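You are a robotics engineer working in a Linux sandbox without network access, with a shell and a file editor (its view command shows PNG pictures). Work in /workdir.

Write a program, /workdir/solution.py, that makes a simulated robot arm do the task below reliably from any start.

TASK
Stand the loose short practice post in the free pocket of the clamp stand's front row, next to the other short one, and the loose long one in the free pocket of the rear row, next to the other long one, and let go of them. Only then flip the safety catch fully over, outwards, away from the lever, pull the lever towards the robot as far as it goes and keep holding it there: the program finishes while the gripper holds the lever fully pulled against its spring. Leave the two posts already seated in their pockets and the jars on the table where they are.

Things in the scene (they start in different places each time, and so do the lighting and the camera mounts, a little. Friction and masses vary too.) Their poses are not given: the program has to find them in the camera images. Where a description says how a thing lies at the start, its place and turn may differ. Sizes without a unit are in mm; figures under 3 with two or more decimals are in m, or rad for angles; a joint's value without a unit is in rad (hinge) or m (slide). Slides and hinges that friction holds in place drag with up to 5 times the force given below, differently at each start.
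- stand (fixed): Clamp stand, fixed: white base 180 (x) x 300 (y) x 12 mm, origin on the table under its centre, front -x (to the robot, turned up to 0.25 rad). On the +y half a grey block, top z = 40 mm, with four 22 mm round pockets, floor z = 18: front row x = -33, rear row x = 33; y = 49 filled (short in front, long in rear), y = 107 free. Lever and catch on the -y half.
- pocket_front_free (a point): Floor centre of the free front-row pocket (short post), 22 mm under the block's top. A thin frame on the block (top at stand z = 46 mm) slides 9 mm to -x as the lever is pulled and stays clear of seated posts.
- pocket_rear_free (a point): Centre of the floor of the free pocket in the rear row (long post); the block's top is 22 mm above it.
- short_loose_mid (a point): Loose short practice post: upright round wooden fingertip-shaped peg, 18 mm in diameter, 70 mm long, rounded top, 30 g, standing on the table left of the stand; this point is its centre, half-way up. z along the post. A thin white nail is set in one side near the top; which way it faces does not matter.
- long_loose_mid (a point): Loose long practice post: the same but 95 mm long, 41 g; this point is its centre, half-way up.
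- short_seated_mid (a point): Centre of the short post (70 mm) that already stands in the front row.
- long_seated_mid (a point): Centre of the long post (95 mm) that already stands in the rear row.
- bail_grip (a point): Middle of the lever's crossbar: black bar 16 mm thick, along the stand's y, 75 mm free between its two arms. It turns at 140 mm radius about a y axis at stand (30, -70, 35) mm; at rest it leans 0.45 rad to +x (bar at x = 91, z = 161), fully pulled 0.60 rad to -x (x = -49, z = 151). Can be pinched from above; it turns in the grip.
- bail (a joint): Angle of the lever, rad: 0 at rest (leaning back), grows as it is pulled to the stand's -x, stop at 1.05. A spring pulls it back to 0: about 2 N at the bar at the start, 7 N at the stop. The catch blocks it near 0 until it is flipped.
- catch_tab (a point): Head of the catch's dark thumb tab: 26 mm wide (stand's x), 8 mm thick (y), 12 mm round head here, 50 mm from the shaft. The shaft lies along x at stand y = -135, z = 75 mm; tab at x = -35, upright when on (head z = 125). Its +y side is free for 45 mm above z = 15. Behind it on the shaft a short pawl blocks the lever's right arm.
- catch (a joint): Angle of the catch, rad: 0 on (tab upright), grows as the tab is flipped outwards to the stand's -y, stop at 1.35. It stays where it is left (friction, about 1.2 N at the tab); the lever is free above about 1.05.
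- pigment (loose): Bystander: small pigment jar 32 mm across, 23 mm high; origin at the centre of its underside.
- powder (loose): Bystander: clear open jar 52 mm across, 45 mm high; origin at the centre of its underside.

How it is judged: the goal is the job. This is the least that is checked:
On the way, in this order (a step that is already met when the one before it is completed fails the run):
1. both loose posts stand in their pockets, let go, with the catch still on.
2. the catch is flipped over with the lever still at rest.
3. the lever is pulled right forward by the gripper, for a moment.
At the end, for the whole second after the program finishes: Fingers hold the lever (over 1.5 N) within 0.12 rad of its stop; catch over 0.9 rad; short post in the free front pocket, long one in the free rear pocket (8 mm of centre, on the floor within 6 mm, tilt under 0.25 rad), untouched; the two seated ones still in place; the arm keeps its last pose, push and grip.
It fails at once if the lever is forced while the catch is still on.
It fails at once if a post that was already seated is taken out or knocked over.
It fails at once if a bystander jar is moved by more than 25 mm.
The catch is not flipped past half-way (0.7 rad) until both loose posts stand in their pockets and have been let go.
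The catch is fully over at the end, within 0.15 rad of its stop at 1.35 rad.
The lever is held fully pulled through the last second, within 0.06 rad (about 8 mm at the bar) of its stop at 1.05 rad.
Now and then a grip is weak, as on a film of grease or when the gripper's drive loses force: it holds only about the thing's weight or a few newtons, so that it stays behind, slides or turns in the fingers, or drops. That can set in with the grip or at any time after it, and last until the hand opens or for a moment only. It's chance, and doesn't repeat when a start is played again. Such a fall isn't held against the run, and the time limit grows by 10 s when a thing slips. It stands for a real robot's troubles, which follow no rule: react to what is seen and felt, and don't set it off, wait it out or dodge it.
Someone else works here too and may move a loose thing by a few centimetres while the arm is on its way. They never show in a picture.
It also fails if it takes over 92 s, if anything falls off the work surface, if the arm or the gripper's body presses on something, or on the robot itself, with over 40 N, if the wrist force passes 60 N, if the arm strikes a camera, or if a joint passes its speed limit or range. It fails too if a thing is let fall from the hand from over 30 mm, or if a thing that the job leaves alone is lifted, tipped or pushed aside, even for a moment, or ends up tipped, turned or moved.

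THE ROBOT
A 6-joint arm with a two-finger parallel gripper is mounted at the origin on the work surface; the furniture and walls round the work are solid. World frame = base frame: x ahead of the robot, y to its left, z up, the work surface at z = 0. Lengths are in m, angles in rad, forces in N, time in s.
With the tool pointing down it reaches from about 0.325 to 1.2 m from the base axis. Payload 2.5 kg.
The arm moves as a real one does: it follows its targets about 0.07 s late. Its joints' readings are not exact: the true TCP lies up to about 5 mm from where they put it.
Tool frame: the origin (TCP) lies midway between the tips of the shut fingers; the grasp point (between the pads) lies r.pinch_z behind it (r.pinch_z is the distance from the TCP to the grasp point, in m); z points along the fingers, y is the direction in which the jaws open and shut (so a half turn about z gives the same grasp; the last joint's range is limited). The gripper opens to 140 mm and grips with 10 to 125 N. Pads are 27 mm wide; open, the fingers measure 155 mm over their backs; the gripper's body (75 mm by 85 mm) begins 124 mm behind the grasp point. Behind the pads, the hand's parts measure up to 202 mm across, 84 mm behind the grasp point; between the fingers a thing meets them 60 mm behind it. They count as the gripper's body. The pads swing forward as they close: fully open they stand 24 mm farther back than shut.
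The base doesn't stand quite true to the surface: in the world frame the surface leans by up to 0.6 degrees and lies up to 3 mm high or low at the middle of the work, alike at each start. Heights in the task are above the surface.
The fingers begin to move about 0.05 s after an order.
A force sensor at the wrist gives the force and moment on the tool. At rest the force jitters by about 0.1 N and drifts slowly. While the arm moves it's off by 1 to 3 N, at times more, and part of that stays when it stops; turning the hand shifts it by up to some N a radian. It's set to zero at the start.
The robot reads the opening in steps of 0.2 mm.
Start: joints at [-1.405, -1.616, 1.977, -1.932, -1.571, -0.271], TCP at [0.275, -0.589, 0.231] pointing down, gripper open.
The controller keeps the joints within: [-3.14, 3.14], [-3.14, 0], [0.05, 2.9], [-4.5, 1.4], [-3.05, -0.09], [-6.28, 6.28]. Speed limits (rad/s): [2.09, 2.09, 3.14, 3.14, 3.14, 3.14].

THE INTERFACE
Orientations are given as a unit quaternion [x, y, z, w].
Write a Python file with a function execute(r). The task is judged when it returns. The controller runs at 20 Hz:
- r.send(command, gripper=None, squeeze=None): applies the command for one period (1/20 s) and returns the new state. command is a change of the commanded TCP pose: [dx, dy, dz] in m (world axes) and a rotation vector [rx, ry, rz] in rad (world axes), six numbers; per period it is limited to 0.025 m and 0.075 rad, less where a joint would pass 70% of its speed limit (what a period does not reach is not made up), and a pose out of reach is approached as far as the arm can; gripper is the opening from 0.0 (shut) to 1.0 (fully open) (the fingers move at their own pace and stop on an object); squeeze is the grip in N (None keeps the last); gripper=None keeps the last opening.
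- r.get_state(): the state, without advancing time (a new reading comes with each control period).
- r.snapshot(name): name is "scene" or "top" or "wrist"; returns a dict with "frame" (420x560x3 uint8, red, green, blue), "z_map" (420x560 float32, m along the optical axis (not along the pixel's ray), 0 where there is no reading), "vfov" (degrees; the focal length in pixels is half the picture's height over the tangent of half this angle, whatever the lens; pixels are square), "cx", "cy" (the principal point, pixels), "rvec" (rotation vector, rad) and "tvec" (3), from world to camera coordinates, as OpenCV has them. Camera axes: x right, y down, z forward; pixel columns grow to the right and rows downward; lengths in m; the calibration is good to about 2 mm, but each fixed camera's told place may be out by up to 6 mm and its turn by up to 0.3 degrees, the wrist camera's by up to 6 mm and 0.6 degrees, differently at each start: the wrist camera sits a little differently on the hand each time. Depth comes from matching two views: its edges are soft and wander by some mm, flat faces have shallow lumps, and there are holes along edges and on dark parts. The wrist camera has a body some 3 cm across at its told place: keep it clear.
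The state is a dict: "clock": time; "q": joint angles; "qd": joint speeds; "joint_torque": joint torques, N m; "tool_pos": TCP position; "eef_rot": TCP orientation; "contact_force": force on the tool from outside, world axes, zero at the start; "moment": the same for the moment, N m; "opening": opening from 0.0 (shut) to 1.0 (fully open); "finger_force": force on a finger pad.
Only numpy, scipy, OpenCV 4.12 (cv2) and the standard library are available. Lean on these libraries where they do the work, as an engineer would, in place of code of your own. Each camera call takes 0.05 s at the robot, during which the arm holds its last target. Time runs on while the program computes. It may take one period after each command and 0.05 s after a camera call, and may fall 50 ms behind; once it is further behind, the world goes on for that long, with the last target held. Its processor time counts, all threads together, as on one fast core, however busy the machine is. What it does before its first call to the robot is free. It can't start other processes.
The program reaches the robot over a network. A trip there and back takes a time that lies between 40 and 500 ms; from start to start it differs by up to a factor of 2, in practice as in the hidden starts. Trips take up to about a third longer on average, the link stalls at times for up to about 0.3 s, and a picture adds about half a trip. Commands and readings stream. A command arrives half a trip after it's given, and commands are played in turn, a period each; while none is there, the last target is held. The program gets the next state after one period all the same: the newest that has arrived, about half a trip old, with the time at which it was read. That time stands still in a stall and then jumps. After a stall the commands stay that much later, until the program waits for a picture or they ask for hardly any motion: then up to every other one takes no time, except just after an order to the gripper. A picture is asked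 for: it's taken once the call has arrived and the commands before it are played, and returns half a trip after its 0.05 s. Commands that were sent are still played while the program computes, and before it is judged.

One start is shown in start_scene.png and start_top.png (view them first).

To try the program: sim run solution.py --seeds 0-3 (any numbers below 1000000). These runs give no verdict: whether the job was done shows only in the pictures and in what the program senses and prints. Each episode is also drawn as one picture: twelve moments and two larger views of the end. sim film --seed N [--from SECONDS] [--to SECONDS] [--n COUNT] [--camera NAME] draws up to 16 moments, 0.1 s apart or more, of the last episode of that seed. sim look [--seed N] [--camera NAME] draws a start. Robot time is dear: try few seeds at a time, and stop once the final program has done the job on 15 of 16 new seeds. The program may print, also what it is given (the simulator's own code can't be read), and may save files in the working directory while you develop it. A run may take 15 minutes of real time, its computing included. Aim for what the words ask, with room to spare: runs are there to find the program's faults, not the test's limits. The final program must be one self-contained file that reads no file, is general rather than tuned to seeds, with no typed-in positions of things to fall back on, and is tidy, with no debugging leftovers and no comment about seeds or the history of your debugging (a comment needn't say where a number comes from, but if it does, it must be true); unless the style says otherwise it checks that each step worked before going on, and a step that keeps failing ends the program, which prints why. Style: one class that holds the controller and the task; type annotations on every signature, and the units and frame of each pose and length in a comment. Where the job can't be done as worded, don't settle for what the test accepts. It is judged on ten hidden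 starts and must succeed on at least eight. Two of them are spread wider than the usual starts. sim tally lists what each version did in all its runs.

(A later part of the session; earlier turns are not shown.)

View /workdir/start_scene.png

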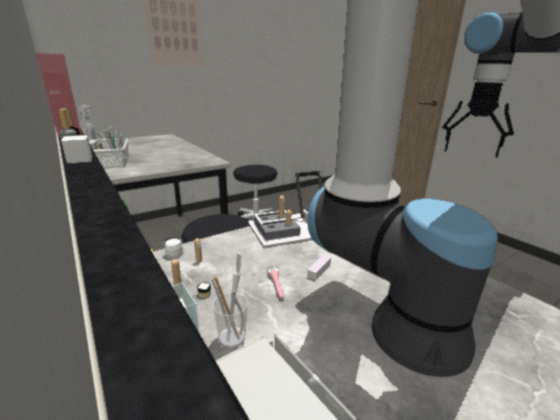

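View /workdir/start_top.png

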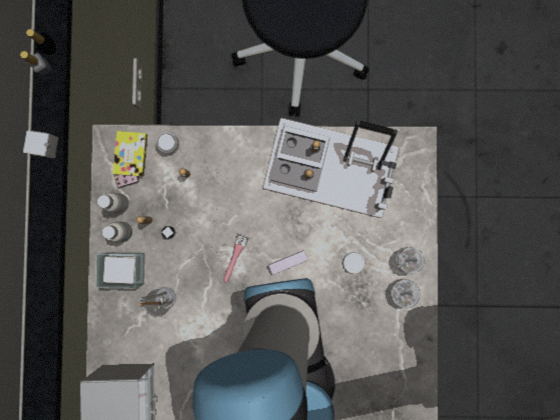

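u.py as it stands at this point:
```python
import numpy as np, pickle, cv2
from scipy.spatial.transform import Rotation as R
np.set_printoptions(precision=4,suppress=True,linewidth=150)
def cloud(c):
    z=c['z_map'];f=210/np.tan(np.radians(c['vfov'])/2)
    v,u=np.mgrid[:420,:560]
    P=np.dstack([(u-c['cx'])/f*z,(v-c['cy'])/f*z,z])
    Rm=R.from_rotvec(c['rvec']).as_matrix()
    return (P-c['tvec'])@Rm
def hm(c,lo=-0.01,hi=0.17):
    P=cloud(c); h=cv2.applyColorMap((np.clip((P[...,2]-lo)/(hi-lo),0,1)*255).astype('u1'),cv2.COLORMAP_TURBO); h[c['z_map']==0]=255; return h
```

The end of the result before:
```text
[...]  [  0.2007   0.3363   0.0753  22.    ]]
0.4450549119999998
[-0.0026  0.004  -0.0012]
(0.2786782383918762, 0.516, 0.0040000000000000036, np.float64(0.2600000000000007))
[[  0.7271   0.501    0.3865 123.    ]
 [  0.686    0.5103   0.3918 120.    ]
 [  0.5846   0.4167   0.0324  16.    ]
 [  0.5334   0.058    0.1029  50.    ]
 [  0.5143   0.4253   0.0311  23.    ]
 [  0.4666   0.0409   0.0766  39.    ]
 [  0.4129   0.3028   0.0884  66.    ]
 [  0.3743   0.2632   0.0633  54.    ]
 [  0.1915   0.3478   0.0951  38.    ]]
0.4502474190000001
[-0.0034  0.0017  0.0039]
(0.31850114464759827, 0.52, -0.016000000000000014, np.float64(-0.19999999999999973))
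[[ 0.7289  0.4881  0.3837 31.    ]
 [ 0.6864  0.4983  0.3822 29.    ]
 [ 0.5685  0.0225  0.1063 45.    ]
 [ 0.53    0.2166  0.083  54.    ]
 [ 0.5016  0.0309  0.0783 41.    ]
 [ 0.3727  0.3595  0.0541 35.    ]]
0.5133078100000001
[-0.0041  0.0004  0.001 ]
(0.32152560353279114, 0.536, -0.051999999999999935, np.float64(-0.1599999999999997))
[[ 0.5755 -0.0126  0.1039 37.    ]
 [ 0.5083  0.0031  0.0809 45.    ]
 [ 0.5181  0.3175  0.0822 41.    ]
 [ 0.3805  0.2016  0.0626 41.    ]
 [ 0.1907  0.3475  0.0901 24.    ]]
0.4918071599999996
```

```bash
cd /workdir; sim run p1.py --seeds 0-2; ls d; cat > v2.py <<'E'
from u import *
import glob
for j,f in enumerate(sorted(glob.glob('d/w*.pkl'))):
    o=pickle.load(open(f,'rb'))[1:]
    for nm,fn in (('c',lambda c:c['frame'][...,::-1]),('h',lambda c:hm(c,-.01,.13))):
        im=[fn(c) for c in o][:12]
        while len(im)<12: im.append(im[0]*0)
        cv2.imwrite(f'pics/w{j}{nm}.png',np.vstack([np.hstack(im[i:i+3]) for i in range(0,12,3)]))
E
python3 v2.py
```

View /workdir/pics/w0c.png

View /workdir/pics/w0h.png

```text
seed 0: ran (24.01 s, 0.15 s of it while the program computed)
  peaks (forces smoothed over 0.04 s; joint_speed as a share of its limit): {'wrist_N': 2.79, 'joint_speed': 0.42}
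  printed:
    (0.2922714352607727, 0.532, -0.07999999999999996, np.float64(-0.17999999999999972)) [[  0.7346   0.4929   0.3886 109.    ]
     [  0.6951   0.5057   0.3902  75.    ]
     [  0.691    0.4965   0.3711  28.    ]
     [  0.5676  -0.04     0.1021  61.    ]
     [  0.521    0.4184   0.0314  21.    ]
     [  0.5112   0.1528   0.0794  40.    ]
     [  0.5045  -0.0231   0.0769  45.    ]
     [  0.5003   0.2639   0.0587  52.    ]
     [  0.2007   0.3363   0.0753  22.    ]] 0.25
    2.25 [1.59 0.38 0.11 0.12 0.07 0.04 0.02 0.01 0.01 0.  ] [-1.782  -0.0108 -0.33  ] 0.9995999999999998
    3.98 [1.76 0.33 0.15 0.15 0.09 0.05 0.03 0.01 0.01 0.  ] [-2.3422 -0.7809 -0.1654] 0.9995999999999998
    5.15 [4.36 0.87 0.64 0.42 0.21 0.1  0.04 0.02 0.01 0.01] [-2.5266 -0.6409 -0.1927] 0.3995999999999999
    6.28 [3.29 0.65 0.54 0.36 0.17 0.07 0.03 0.01 0.01 0.  ] [-2.5541 -0.566  -0.1938] 0.1296
    7.42 [1.87 0.5  0.55 0.36 0.15 0.05 0.02 0.01 0.   0.  ] [-2.3779 -0.5543 -0.2584] 0.0
    9.93 [0.28 0.02 0.01 0.01 0.01 0.   0.   0.   0.   0.  ] [-2.6187 -4.3858 -0.1212] 0.0
    12.42 [0.09 0.01 0.01 0.01 0.01 0.   0.   0.   0.   0.  ] [ 1.187  -4.5758 -0.2574] 0.0
    16.79 [0.05 0.01 0.01 0.01 0.   0.   0.   0.   0.   0.  ] [-2.4506 -0.791  -0.1795] 0.5004
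    17.99 [5.07 1.6  0.07 0.23 0.16 0.1  0.05 0.02 0.01 0.01] [-2.6901 -0.8977  0.0677] 0.5004
    19.13 [3.3  0.67 0.69 0.42 0.19 0.08 0.03 0.01 0.01 0.  ] [-2.4007 -1.0715  0.0802] 0.5004
    20.41 [3.46 0.57 0.45 0.27 0.14 0.07 0.03 0.02 0.01 0.01] [-2.7686 -0.7145  0.0845] 0.5004
    21.53 [3.3  0.67 0.68 0.43 0.19 0.08 0.03 0.02 0.01 0.  ] [-2.7041 -0.6742  0.2596] 0.5004
    [0.5004 0.5004 0.4296 0.3408 0.2508 0.1464 0.072  0.0048 0.     0.     0.     0.     0.     0.     0.     0.     0.     0.     0.     0.    ]
seed 1: ran (24.49 s, 0.15 s of it while the program computed)
  peaks (forces smoothed over 0.04 s; joint_speed as a share of its limit): {'wrist_N': 2.76, 'joint_speed': 0.41}
  printed:
    (0.2786782383918762, 0.516, 0.0040000000000000036, np.float64(0.2600000000000007)) [[  0.7271   0.501    0.3865 123.    ]
     [  0.686    0.5103   0.3918 120.    ]
     [  0.5846   0.4167   0.0324  16.    ]
     [  0.5334   0.058    0.1029  50.    ]
     [  0.5143   0.4253   0.0311  23.    ]
     [  0.4666   0.0409   0.0766  39.    ]
     [  0.4129   0.3028   0.0884  66.    ]
     [  0.3743   0.2632   0.0633  54.    ]
     [  0.1915   0.3478   0.0951  38.    ]] 0.25
    2.25 [1.96 0.38 0.1  0.12 0.08 0.04 0.02 0.01 0.01 0.  ] [ 0.6309  0.7951 -0.0062] 0.9995999999999998
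    4.23 [2.28 0.44 0.11 0.13 0.08 0.05 0.02 0.01 0.01 0.  ] [0.5559 2.0635 0.1613] 0.9995999999999998
    5.42 [4.26 0.71 0.63 0.42 0.2  0.09 0.04 0.02 0.01 0.01] [0.6903 2.4551 0.0743] 0.3995999999999999
    6.54 [2.58 0.48 0.52 0.32 0.14 0.06 0.02 0.01 0.01 0.  ] [ 0.2042  2.3271 -0.002 ] 0.1296
    7.66 [3.04 0.58 0.55 0.38 0.17 0.06 0.03 0.01 0.   0.  ] [0.1464 2.2735 0.1547] 0.0
    10.19 [0.14 0.02 0.01 0.01 0.01 0.   0.   0.   0.   0.  ] [-2.0597  3.2055 -0.0833] 0.0
    12.68 [0.12 0.02 0.01 0.01 0.01 0.   0.01 0.   0.   0.  ] [-2.5834  0.7735  0.2172] 0.0
    17.06 [0.05 0.01 0.01 0.   0.   0.   0.   0.   0.   0.  ] [0.4992 2.1881 0.2179] 0.5004
    18.61 [2.84 0.55 0.11 0.15 0.1  0.06 0.03 0.02 0.01 0.01] [ 0.7909  1.7291 -0.0652] 0.5004
    19.74 [3.29 0.68 0.68 0.41 0.19 0.08 0.03 0.01 0.01 0.01] [0.6655 1.6187 0.1207] 0.5004
    20.87 [4.37 1.03 0.69 0.44 0.22 0.09 0.04 0.02 0.   0.  ] [0.8382 1.5457 0.2012] 0.5004
    22.0 [3.29 0.66 0.65 0.39 0.18 0.07 0.03 0.01 0.01 0.  ] [0.7749 1.8441 0.2587] 0.5004
    [0.5004 0.5004 0.4296 0.3408 0.2508 0.162  0.072  0.0048 0.     0.     0.     0.     0.     0.     0.     0.     0.     0.     0.     0.    ]
seed 2: ran (24.43 s, 0.12 s of it while the program computed)
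  peaks (forces smoothed over 0.04 s; joint_speed as a share of its limit): {'wrist_N': 2.78, 'joint_speed': 0.42}; upsets: ['short_loose was moved 19 mm at 18.9 s']
  printed:
    (0.41771870851516724, 0.468, -0.06399999999999995, np.float64(-0.2999999999999998)) [[ 0.7441  0.5059  0.391  29.    ]
     [ 0.6994  0.5067  0.3912 17.    ]
     [ 0.6916  0.5022  0.3838 21.    ]
     [ 0.5529  0.1975  0.086  47.    ]
     [ 0.5169 -0.0283  0.1044 57.    ]
     [ 0.4786  0.3239  0.0625 28.    ]
     [ 0.45   -0.0126  0.0812 44.    ]] 0.2333
    2.23 [1.96 0.38 0.11 0.12 0.08 0.04 0.02 0.01 0.   0.  ] [ 0.1652  0.294  -0.1662] 0.9995999999999998
    4.02 [2.57 0.69 0.12 0.15 0.09 0.05 0.02 0.01 0.01 0.  ] [-0.2097  0.3187 -0.1826] 0.9995999999999998
    5.21 [5.45 1.2  0.64 0.44 0.23 0.11 0.05 0.02 0.01 0.01] [0.0114 0.2624 0.1959] 0.3995999999999999
    6.35 [3.28 0.65 0.52 0.35 0.17 0.07 0.03 0.01 0.01 0.  ] [0.0543 0.5432 0.1168] 0.1296
    7.48 [3.04 0.58 0.55 0.38 0.17 0.06 0.02 0.01 0.01 0.  ] [-0.1144  0.5384 -0.0578] 0.0
    10.03 [0.14 0.02 0.01 0.01 0.   0.   0.   0.   0.   0.  ] [-0.8515  1.1104  0.1764] 0.0
    12.52 [0.12 0.02 0.   0.01 0.   0.   0.   0.   0.   0.  ] [-1.2343  0.0257 -0.1104] 0.0
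    16.79 [0.05 0.01 0.01 0.01 0.   0.   0.   0.   0.   0.  ] [ 0.3027  0.4181 -0.0928] 0.5004
    18.25 [11.9   5.16  1.38  0.06  0.17  0.14  0.08  0.04  0.02  0.01] [0.     0.6496 0.255 ] 0.5004
    19.41 [4.06 3.29 3.29 3.29 0.23 0.09 0.03 0.01 0.01 0.  ] [-0.1161  0.645  -0.0528] 0.5004
    20.8 [4.   0.77 0.37 0.3  0.16 0.08 0.04 0.02 0.01 0.  ] [0.0006 0.4176 0.1164] 0.5004
    21.93 [4.06 0.81 0.74 0.49 0.23 0.09 0.04 0.02 0.01 0.  ] [-0.0308  0.4521  0.1341] 0.5004
    [0.5004 0.5004 0.444  0.3552 0.2664 0.1764 0.0876 0.0156 0.     0.     0.     0.     0.     0.     0.     0.     0.     0.     0.     0.    ]
seed 0 drawn, picture: /workdir/pics/film_9_0.png
seed 1 drawn, picture: /workdir/pics/film_9_1.png
seed 2 drawn, picture: /workdir/pics/film_9_2.png
3 run
s0.pkl
s1.pkl
s2.pkl
s3.pkl
s4.pkl
s5.pkl
w468_-63.pkl
w516_4.pkl
w532_-79.pkl
```

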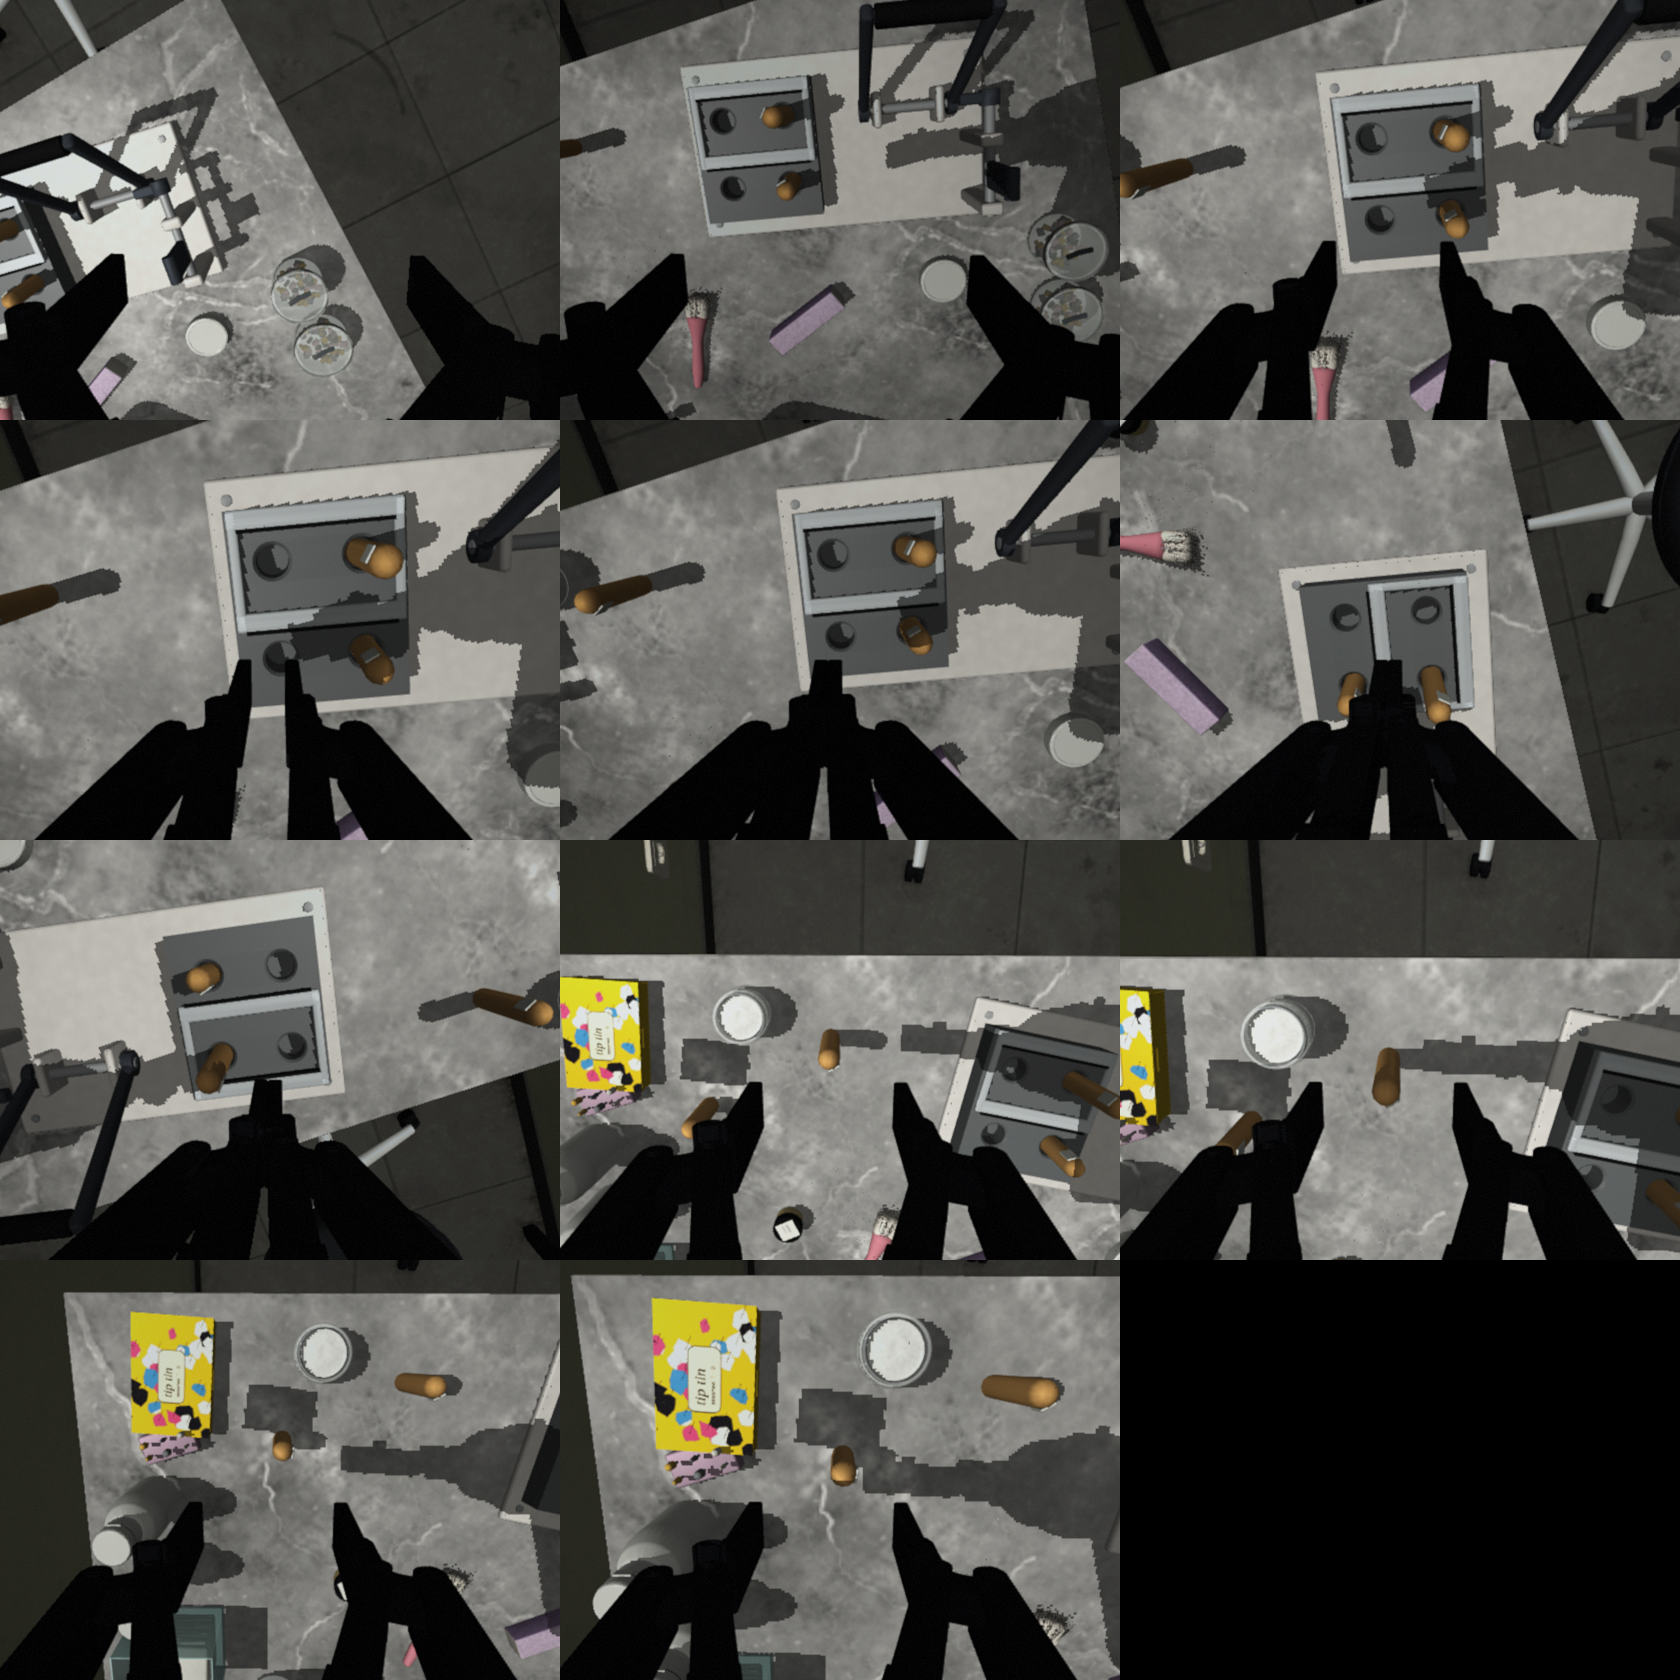

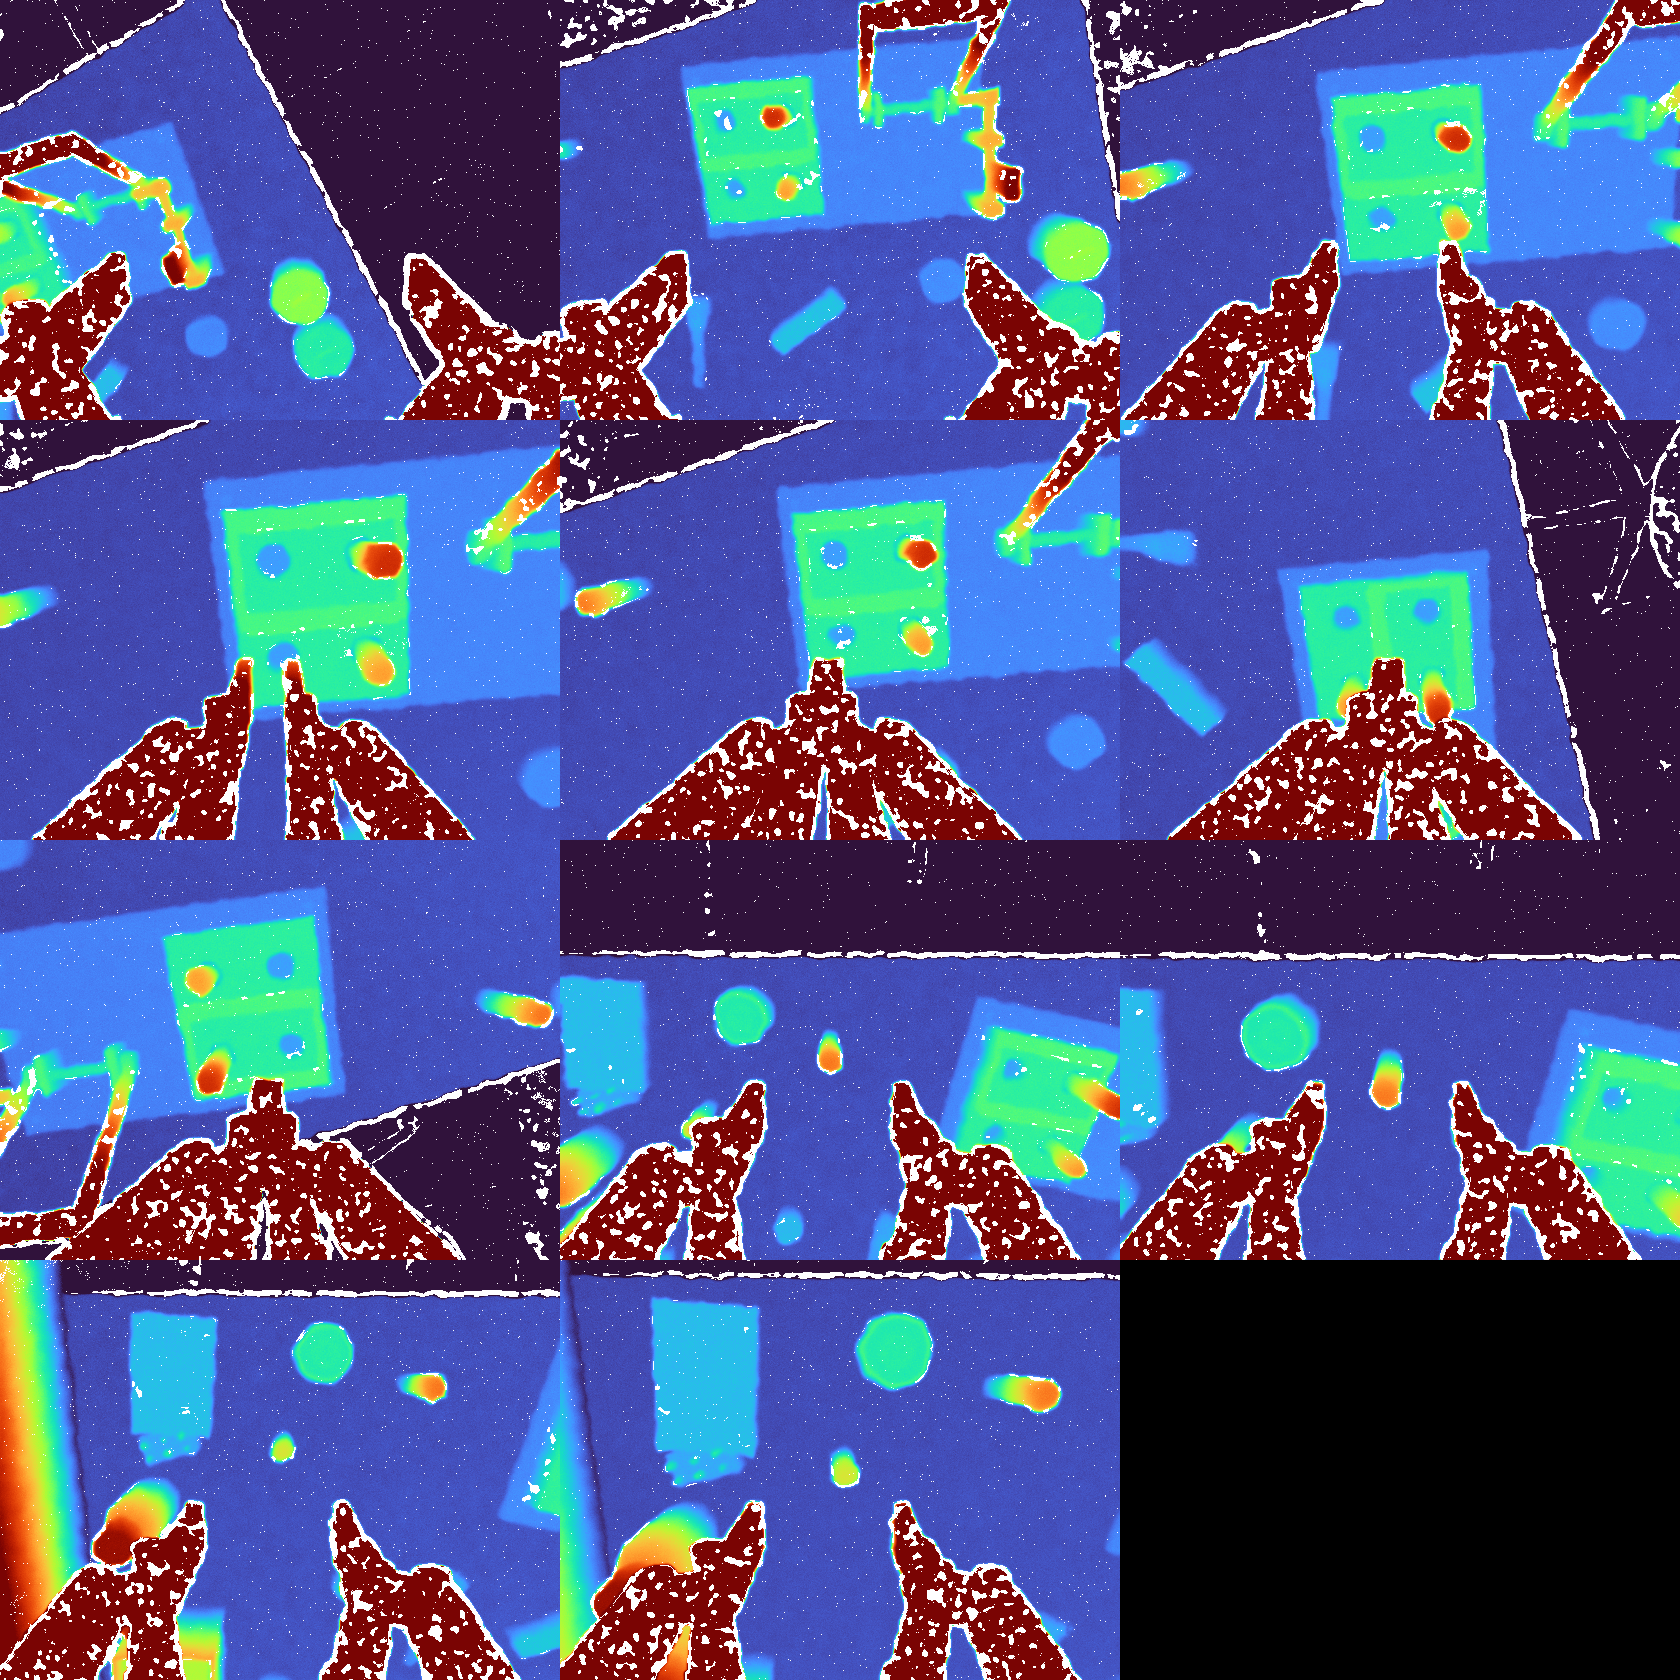

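```bash
cd /workdir; cat > v3.py <<'E'
from u import *
import glob
from scipy import ndimage as ni
def proj(c,P):
    Q=P@R.from_rotvec(c['rvec']).as_matrix().T+c['tvec'];f=210/np.tan(np.radians(c['vfov'])/2)
    return Q[...,:2]/Q[...,2:]*f+[c['cx'],c['cy']]
def plane(c):
    P=cloud(c);Q=P[(c['z_map']>0)&(abs(P[...,2])<.02)][::5];A=np.c_[Q[:,:2],np.ones(len(Q))];m=abs(Q[:,2]-np.median(Q[:,2]))<.005
    for t in(.004,.003,.002,.002):
        pl=np.linalg.lstsq(A[m],Q[m,2],rcond=None)[0];m=abs(A@pl-Q[:,2])<t
    return pl,np.std((A@pl-Q[:,2])[m])
rows=[]
for f in sorted(glob.glob('d/w*.pkl')):
    o=pickle.load(open(f,'rb'))[1:];row=[];print(f)
    c0=o[5]['s']['tool_pos']
    for c in o:
        pl,sd=plane(c);s=c['s'];T=R.from_quat(s['eef_rot']).as_matrix()
        txt=f"{c['tag']:5s} tilt {pl[:2]} z {1e3*(pl@np.r_[c0[:2],1]):.1f} sd {sd*1e3:.2f}"
        P=cloud(c);h=P[...,2]-P[...,:2]@pl[:2]-pl[2]
        if c['tag'] in('high','mid','low','shut','yaw','yaw2'):
            g=np.mgrid[.1:-.1:400j,.1:-.1:400j];X=g[0]+c0[0];Y=g[1]+c0[1]
            uv=proj(c,np.dstack([X,Y,X*pl[0]+Y*pl[1]+pl[2]+.04])).astype('f4')
            row.append(cv2.remap(((c['frame'][...,::-1]/255.)**.6*255).astype('u1'),uv,None,cv2.INTER_CUBIC))
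            txt+=f" block {np.median(h[abs(h-.04)<.003])*1e3:.1f}"
        if s['opening']==0:
            Pt=(P-s['tool_pos'])@T;g=c['frame'].max(2)
            m=(g<22);m[:215]=0;m[:,:230]=0;m[:,320:]=0;L,n=ni.label(m);m=L==L[300,270]
            v=np.where(m.sum(1)>15)[0][0];u=np.where(m[v+3])[0]
            k=ni.binary_erosion(m,iterations=5)&(c['z_map']>0);k[v+28:]=0
            txt+=f" tip v {v} u {u[0]} {u[-1]} nominal {proj(c,s['tool_pos']+T@[.0135,0,0])} face {np.median(Pt[k],0)*1e3} dark {np.median(g[k])}"
        print(txt)
    rows.append(np.hstack([row[i] for i in(0,2,4,5)]))
cv2.imwrite('pics/a.png',np.vstack(rows))
E
python3 v3.py
```

View /workdir/pics/a.png

View /workdir/pics/film_9_2.png

```text
d/w468_-63.pkl
way   tilt [-0.0048 -0.0028] z 0.3 sd 0.85
high  tilt [-0.004  -0.0028] z 1.1 sd 0.85 block 39.8
mid   tilt [-0.0045 -0.0025] z 1.2 sd 0.78 block 39.9
low   tilt [-0.0046 -0.0025] z 1.1 sd 0.74 block 40.0
shut  tilt [-0.0046 -0.0024] z 1.3 sd 0.78 block 40.0 tip v 240 u 255 280 nominal [264.0773 230.4444] face [  7.6943   1.8494 -25.0679] dark 3.0
yaw   tilt [0.0019 0.0003] z 1.3 sd 0.78 block 39.9 tip v 241 u 254 280 nominal [264.08   230.4463] face [  7.9933   2.0224 -27.6524] dark 6.0
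yaw2  tilt [-0.0001  0.0064] z 1.3 sd 0.79 block 39.9 tip v 230 u 276 300 nominal [264.0778 230.4458] face [  7.9077   1.0685 -16.2517] dark 5.0
p_hi  tilt [-0.0037 -0.0023] z 2.1 sd 0.81
p_lo  tilt [-0.0038 -0.0025] z 1.9 sd 0.75
p_hi  tilt [-0.0036 -0.0025] z 2.6 sd 0.81
p_lo  tilt [-0.0037 -0.0025] z 2.3 sd 0.75
d/w516_4.pkl
way   tilt [-0.0037  0.0047] z 5.6 sd 0.85
high  tilt [-0.0059  0.003 ] z 4.2 sd 0.83 block 39.9
mid   tilt [-0.0063  0.0032] z 3.6 sd 0.78 block 39.9
low   tilt [-0.0066  0.0033] z 3.2 sd 0.73 block 39.9
shut  tilt [-0.0065  0.0032] z 3.5 sd 0.78 block 40.0 tip v 238 u 244 270 nominal [264.076  230.4425] face [ 10.213   -3.2111 -31.934 ] dark 11.5
yaw   tilt [-0.0039 -0.0015] z 3.7 sd 0.78 block 39.9 tip v 239 u 244 270 nominal [264.0745 230.4443] face [ 10.182   -2.0956 -33.3965] dark 12.0
yaw2  tilt [0.0007 0.0009] z 3.7 sd 0.78 block 39.8 tip v 239 u 243 270 nominal [264.0758 230.4404] face [  9.9672  -2.7601 -30.956 ] dark 13.0
p_hi  tilt [-0.0066  0.0042] z 2.9 sd 0.82
p_lo  tilt [-0.0066  0.0044] z 2.5 sd 0.75
p_hi  tilt [-0.0065  0.0044] z 2.9 sd 0.82
p_lo  tilt [-0.0066  0.0044] z 2.5 sd 0.75
d/w532_-79.pkl
way   tilt [-0.0002  0.0098] z 6.0 sd 0.85
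high  tilt [-0.0033  0.01  ] z 3.6 sd 0.85 block 40.1
mid   tilt [-0.0037  0.0102] z 2.7 sd 0.77 block 40.1
low   tilt [-0.0041  0.0103] z 2.5 sd 0.73 block 40.1
shut  tilt [-0.0039  0.0102] z 2.6 sd 0.78 block 40.1 tip v 240 u 254 280 nominal [264.0628 230.4406] face [  8.6671   2.3341 -29.5434] dark 6.0
yaw   tilt [-0.0107  0.0007] z 2.9 sd 0.79 block 40.0 tip v 240 u 247 281 nominal [264.0628 230.4371] face [  8.6628   2.7635 -28.5177] dark 9.0
yaw2  tilt [-0.0018 -0.0064] z 2.8 sd 0.79 block 40.0 tip v 240 u 255 280 nominal [264.0647 230.4393] face [  8.8404   1.7227 -30.3894] dark 8.0
p_hi  tilt [-0.0054  0.0102] z 1.4 sd 0.81
p_lo  tilt [-0.0055  0.01  ] z 1.4 sd 0.74
p_hi  tilt [-0.0057  0.0104] z 0.3 sd 0.81
p_lo  tilt [-0.0059  0.0103] z 0.3 sd 0.75
```

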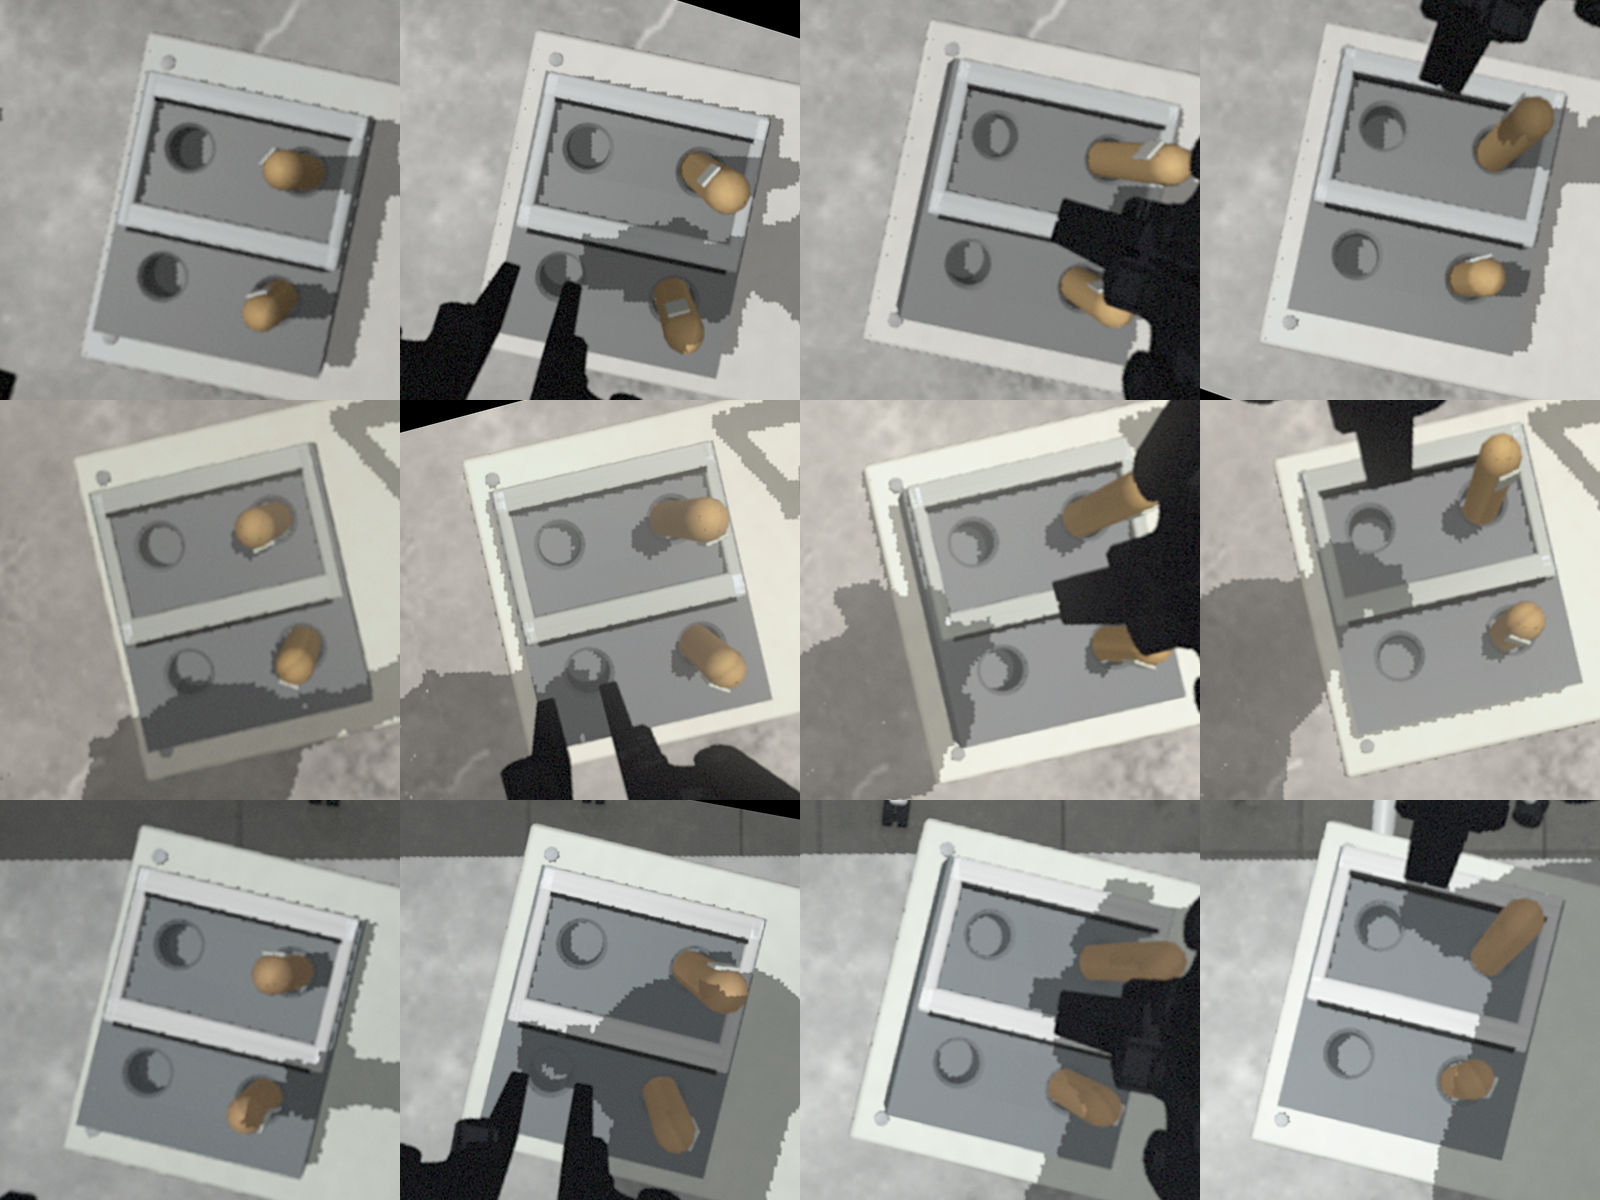

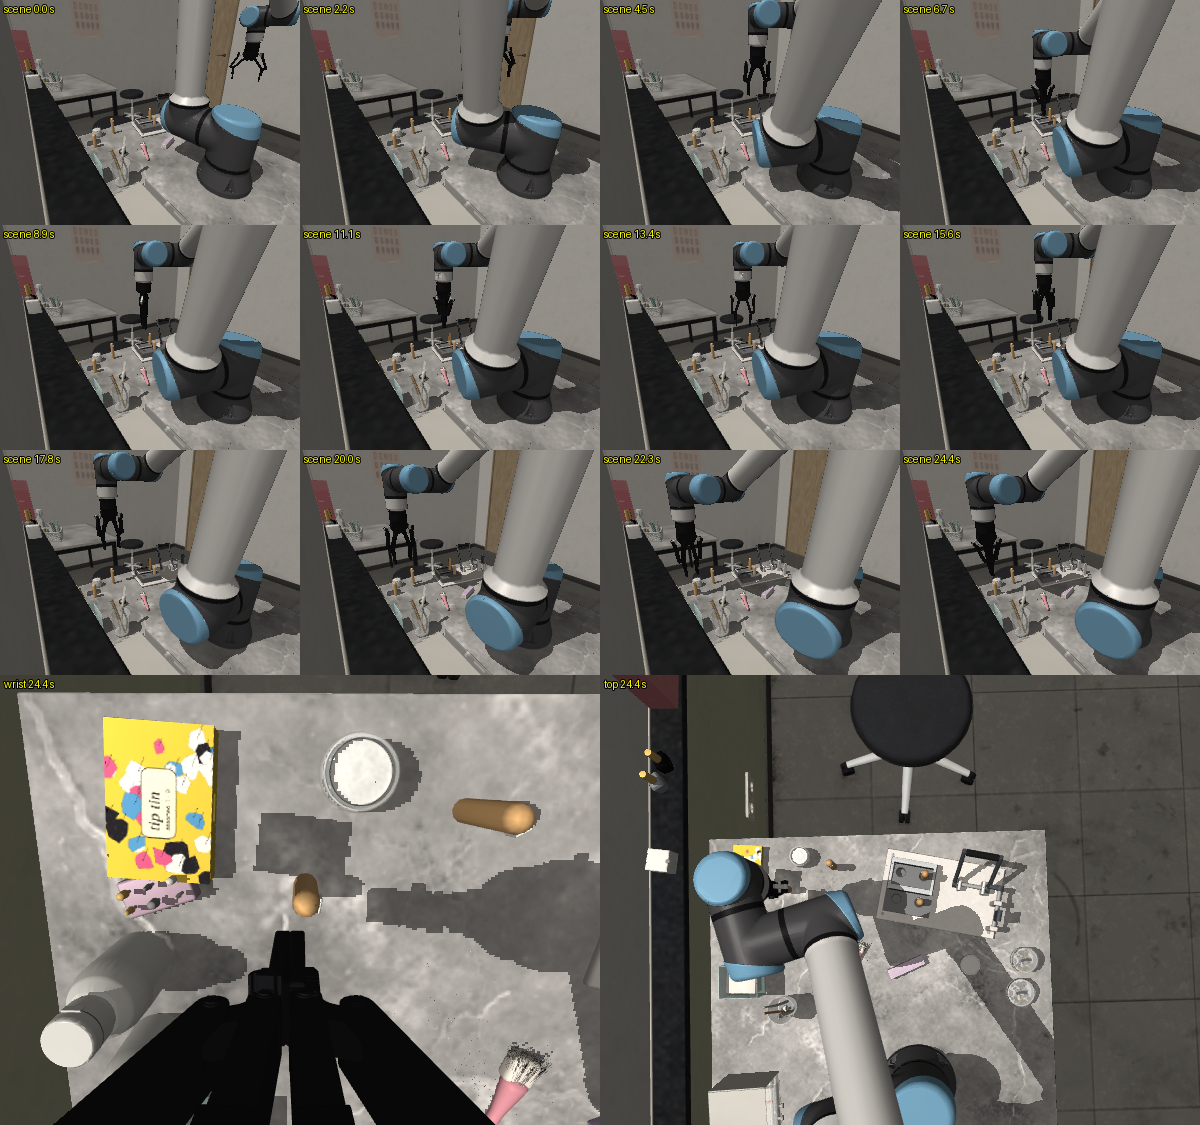

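```bash
cd /workdir; cat > v4.py <<'E'
from u import *
import glob
from scipy import ndimage as ni
exec(open('v3.py').read().split('rows=[]')[0])
fs=sorted(glob.glob('d/w*.pkl'))
o=pickle.load(open(fs[1],'rb'))[1:]
for i in (4,3,2,7,1):
    c=o[i];s=c['s'];T=R.from_quat(s['eef_rot']).as_matrix();Pt=(cloud(c)-s['tool_pos'])@T*1e3+[3.4,3,0]
    k=ni.binary_erosion(c['frame'].max(2)<25,iterations=3)&(c['z_map']>0)&(c['z_map']<.25);k[:230]=0;Q=Pt[k]
    print('half gap',s['opening']*70)
    print([(z,int(np.percentile(abs(q[:,1]),99)),int(np.percentile(q[:,0],95))) for z in range(0,140,10) if len(q:=Q[(-Q[:,2]>=z)&(-Q[:,2]<z+10)])>10])
ims=[]
for f,(p1,p2) in zip(fs,[((163,277),(190,147)),((190,271),(161,144)),((148,272),(180,144))]):
    o=pickle.load(open(f,'rb'))[1:];c0=o[5]['s']['tool_pos'];c=o[2];pl,_=plane(c)
    A,B=[c0[:2]+.1-np.array(p[::-1])*.2/399 for p in(p1,p2)];ex=(B-A)/np.linalg.norm(B-A);ey=np.array([-ex[1],ex[0]]);O=(A+B)/2-.107*ey
    g=np.mgrid[.1:-.1:601j,.17:0:511j];XY=O+g[0][...,None]*ex+g[1][...,None]*ey
    uv=proj(c,np.dstack([XY,XY@pl[:2]+pl[2]+.04])).astype('f4')
    ims.append(np.vstack([cv2.remap(im,uv,None,cv2.INTER_CUBIC) for im in(c['frame'][...,::-1].copy(),hm(c,0,.06))]))
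    for c in o[2::3]:
        hsv=cv2.cvtColor(c['frame'],cv2.COLOR_RGB2HSV);m=ni.binary_erosion((hsv[...,1]>70)&(hsv[...,2]>30),iterations=2);L,n=ni.label(m)
        print([np.percentile(hsv[L==i],[5,50,95],axis=0).T.astype(int).tolist() for i in range(1,n+1) if (L==i).sum()>200],np.percentile(hsv[...,1][hsv[...,2]>40],[50,80]))
cv2.imwrite('pics/a.png',np.hstack(ims))
E
python3 v4.py
```

View /workdir/pics/a.png

```text
half gap 0.0
[(0, 6, 13), (10, 5, 13), (20, 5, 14), (30, 10, 14), (40, 10, 14), (50, 11, 14), (60, 12, 17), (70, 30, 17), (80, 32, 13), (90, 39, 12), (100, 40, 12), (110, 42, 13), (120, 45, 13), (130, 47, 17)]
half gap 9.072
[(0, 13, 13), (10, 14, 13), (20, 14, 13), (30, 18, 14), (40, 19, 13), (50, 19, 14), (60, 22, 18), (70, 37, 17), (80, 40, 12), (90, 43, 12), (100, 45, 12), (110, 47, 13), (120, 49, 13), (130, 50, 17)]
half gap 27.971999999999994
[(0, 35, 12), (10, 35, 13), (20, 38, 13), (30, 36, 13), (40, 34, 13), (50, 35, 13), (60, 44, 14), (70, 56, 18), (80, 58, 12), (90, 61, 12), (100, 59, 12), (110, 58, 12), (120, 58, 13), (130, 58, 17)]
half gap 35.028
[(0, 43, 12), (10, 41, 13), (20, 40, 13), (30, 41, 13), (40, 41, 13), (50, 40, 13), (60, 46, 14), (70, 62, 18), (80, 62, 12), (90, 64, 12), (100, 63, 12), (110, 62, 12), (120, 61, 13), (130, 61, 16)]
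half gap 69.972
[(20, 80, 12), (30, 76, 13), (40, 75, 13), (50, 75, 13), (60, 75, 13), (70, 75, 14), (80, 75, 14), (90, 93, 17), (100, 94, 12), (110, 88, 12), (120, 83, 13), (130, 77, 13)]
[[[16, 17, 18], [145, 149, 154], [75, 134, 173]], [[15, 17, 19], [137, 150, 165], [35, 39, 91]], [[16, 17, 18], [144, 149, 157], [44, 113, 162]], [[175, 176, 177], [96, 99, 103], [116, 162, 177]]] [11. 14.]
[[[176, 176, 177], [95, 98, 102], [124, 175, 187]], [[16, 17, 18], [144, 148, 154], [78, 93, 181]], [[16, 17, 18], [144, 149, 154], [65, 103, 174]]] [11. 19.]
[[[23, 25, 29], [194, 212, 221], [50, 166, 227]], [[16, 17, 18], [140, 146, 152], [59, 74, 101]], [[15, 17, 18], [138, 146, 154], [57, 62, 66]], [[15, 17, 18], [138, 146, 155], [49, 55, 58]]] [11. 25.]
[[[16, 17, 18], [97, 131, 141], [64, 118, 169]], [[15, 16, 17], [151, 157, 164], [61, 71, 75]], [[16, 17, 17], [110, 133, 145], [64, 95, 159]], [[16, 17, 17], [151, 157, 163], [65, 74, 152]]] [27. 30.]
[[[177, 178, 179], [101, 104, 108], [99, 108, 112]], [[15, 17, 18], [144, 150, 158], [66, 70, 148]], [[15, 17, 17], [129, 139, 152], [67, 71, 119]]] [26. 32.]
[[[22, 24, 172], [149, 212, 222], [88, 210, 215]], [[15, 17, 17], [130, 145, 154], [74, 91, 180]], [[15, 16, 17], [127, 136, 151], [64, 77, 137]], [[0, 179, 179], [94, 97, 100], [116, 186, 196]]] [27. 30.]
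[[[14, 15, 16], [133, 137, 142], [63, 105, 162]], [[14, 15, 16], [129, 136, 143], [59, 64, 70]], [[14, 15, 16], [130, 137, 144], [55, 61, 145]]] [ 9. 17.]
[[[14, 15, 16], [129, 135, 140], [64, 73, 176]], [[14, 15, 16], [129, 135, 140], [71, 82, 94]], [[14, 15, 16], [128, 134, 140], [68, 73, 84]]] [ 8. 16.]
[[[14, 15, 16], [131, 136, 142], [68, 74, 79]], [[14, 15, 16], [129, 136, 143], [58, 63, 73]], [[14, 15, 16], [130, 137, 143], [55, 62, 150]], [[14, 15, 16], [131, 137, 142], [66, 76, 152]]] [ 6. 16.]
```

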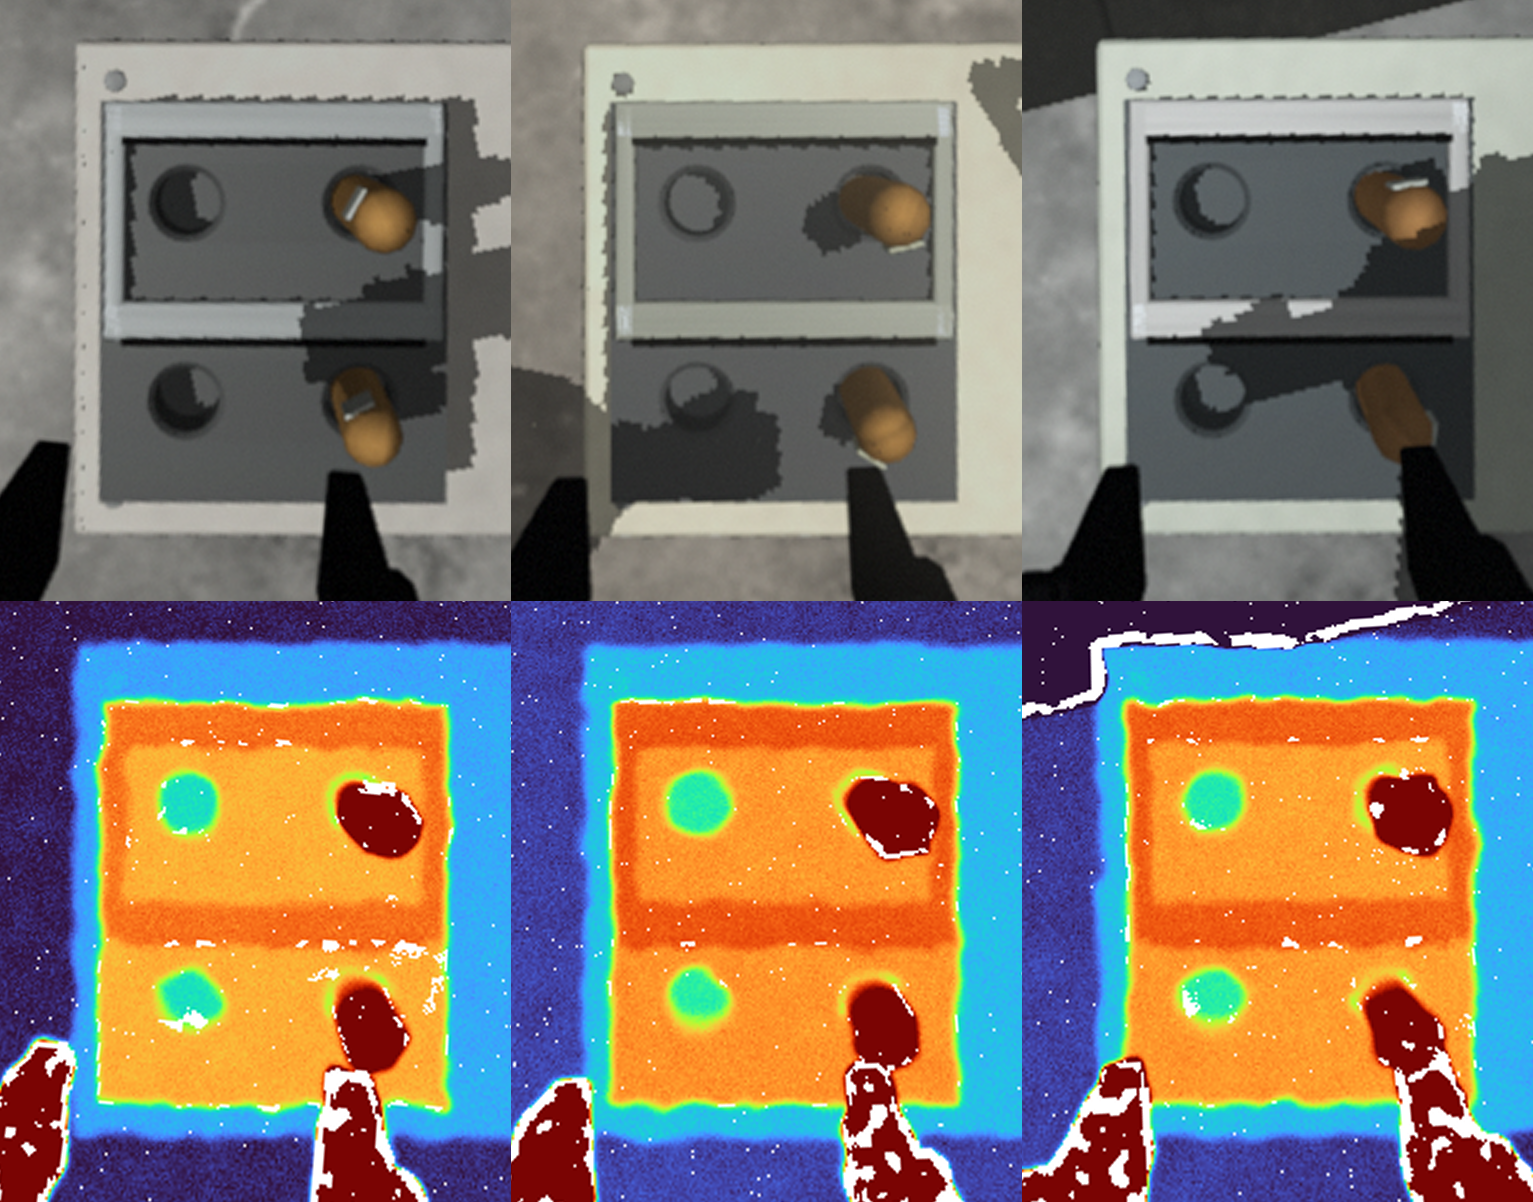

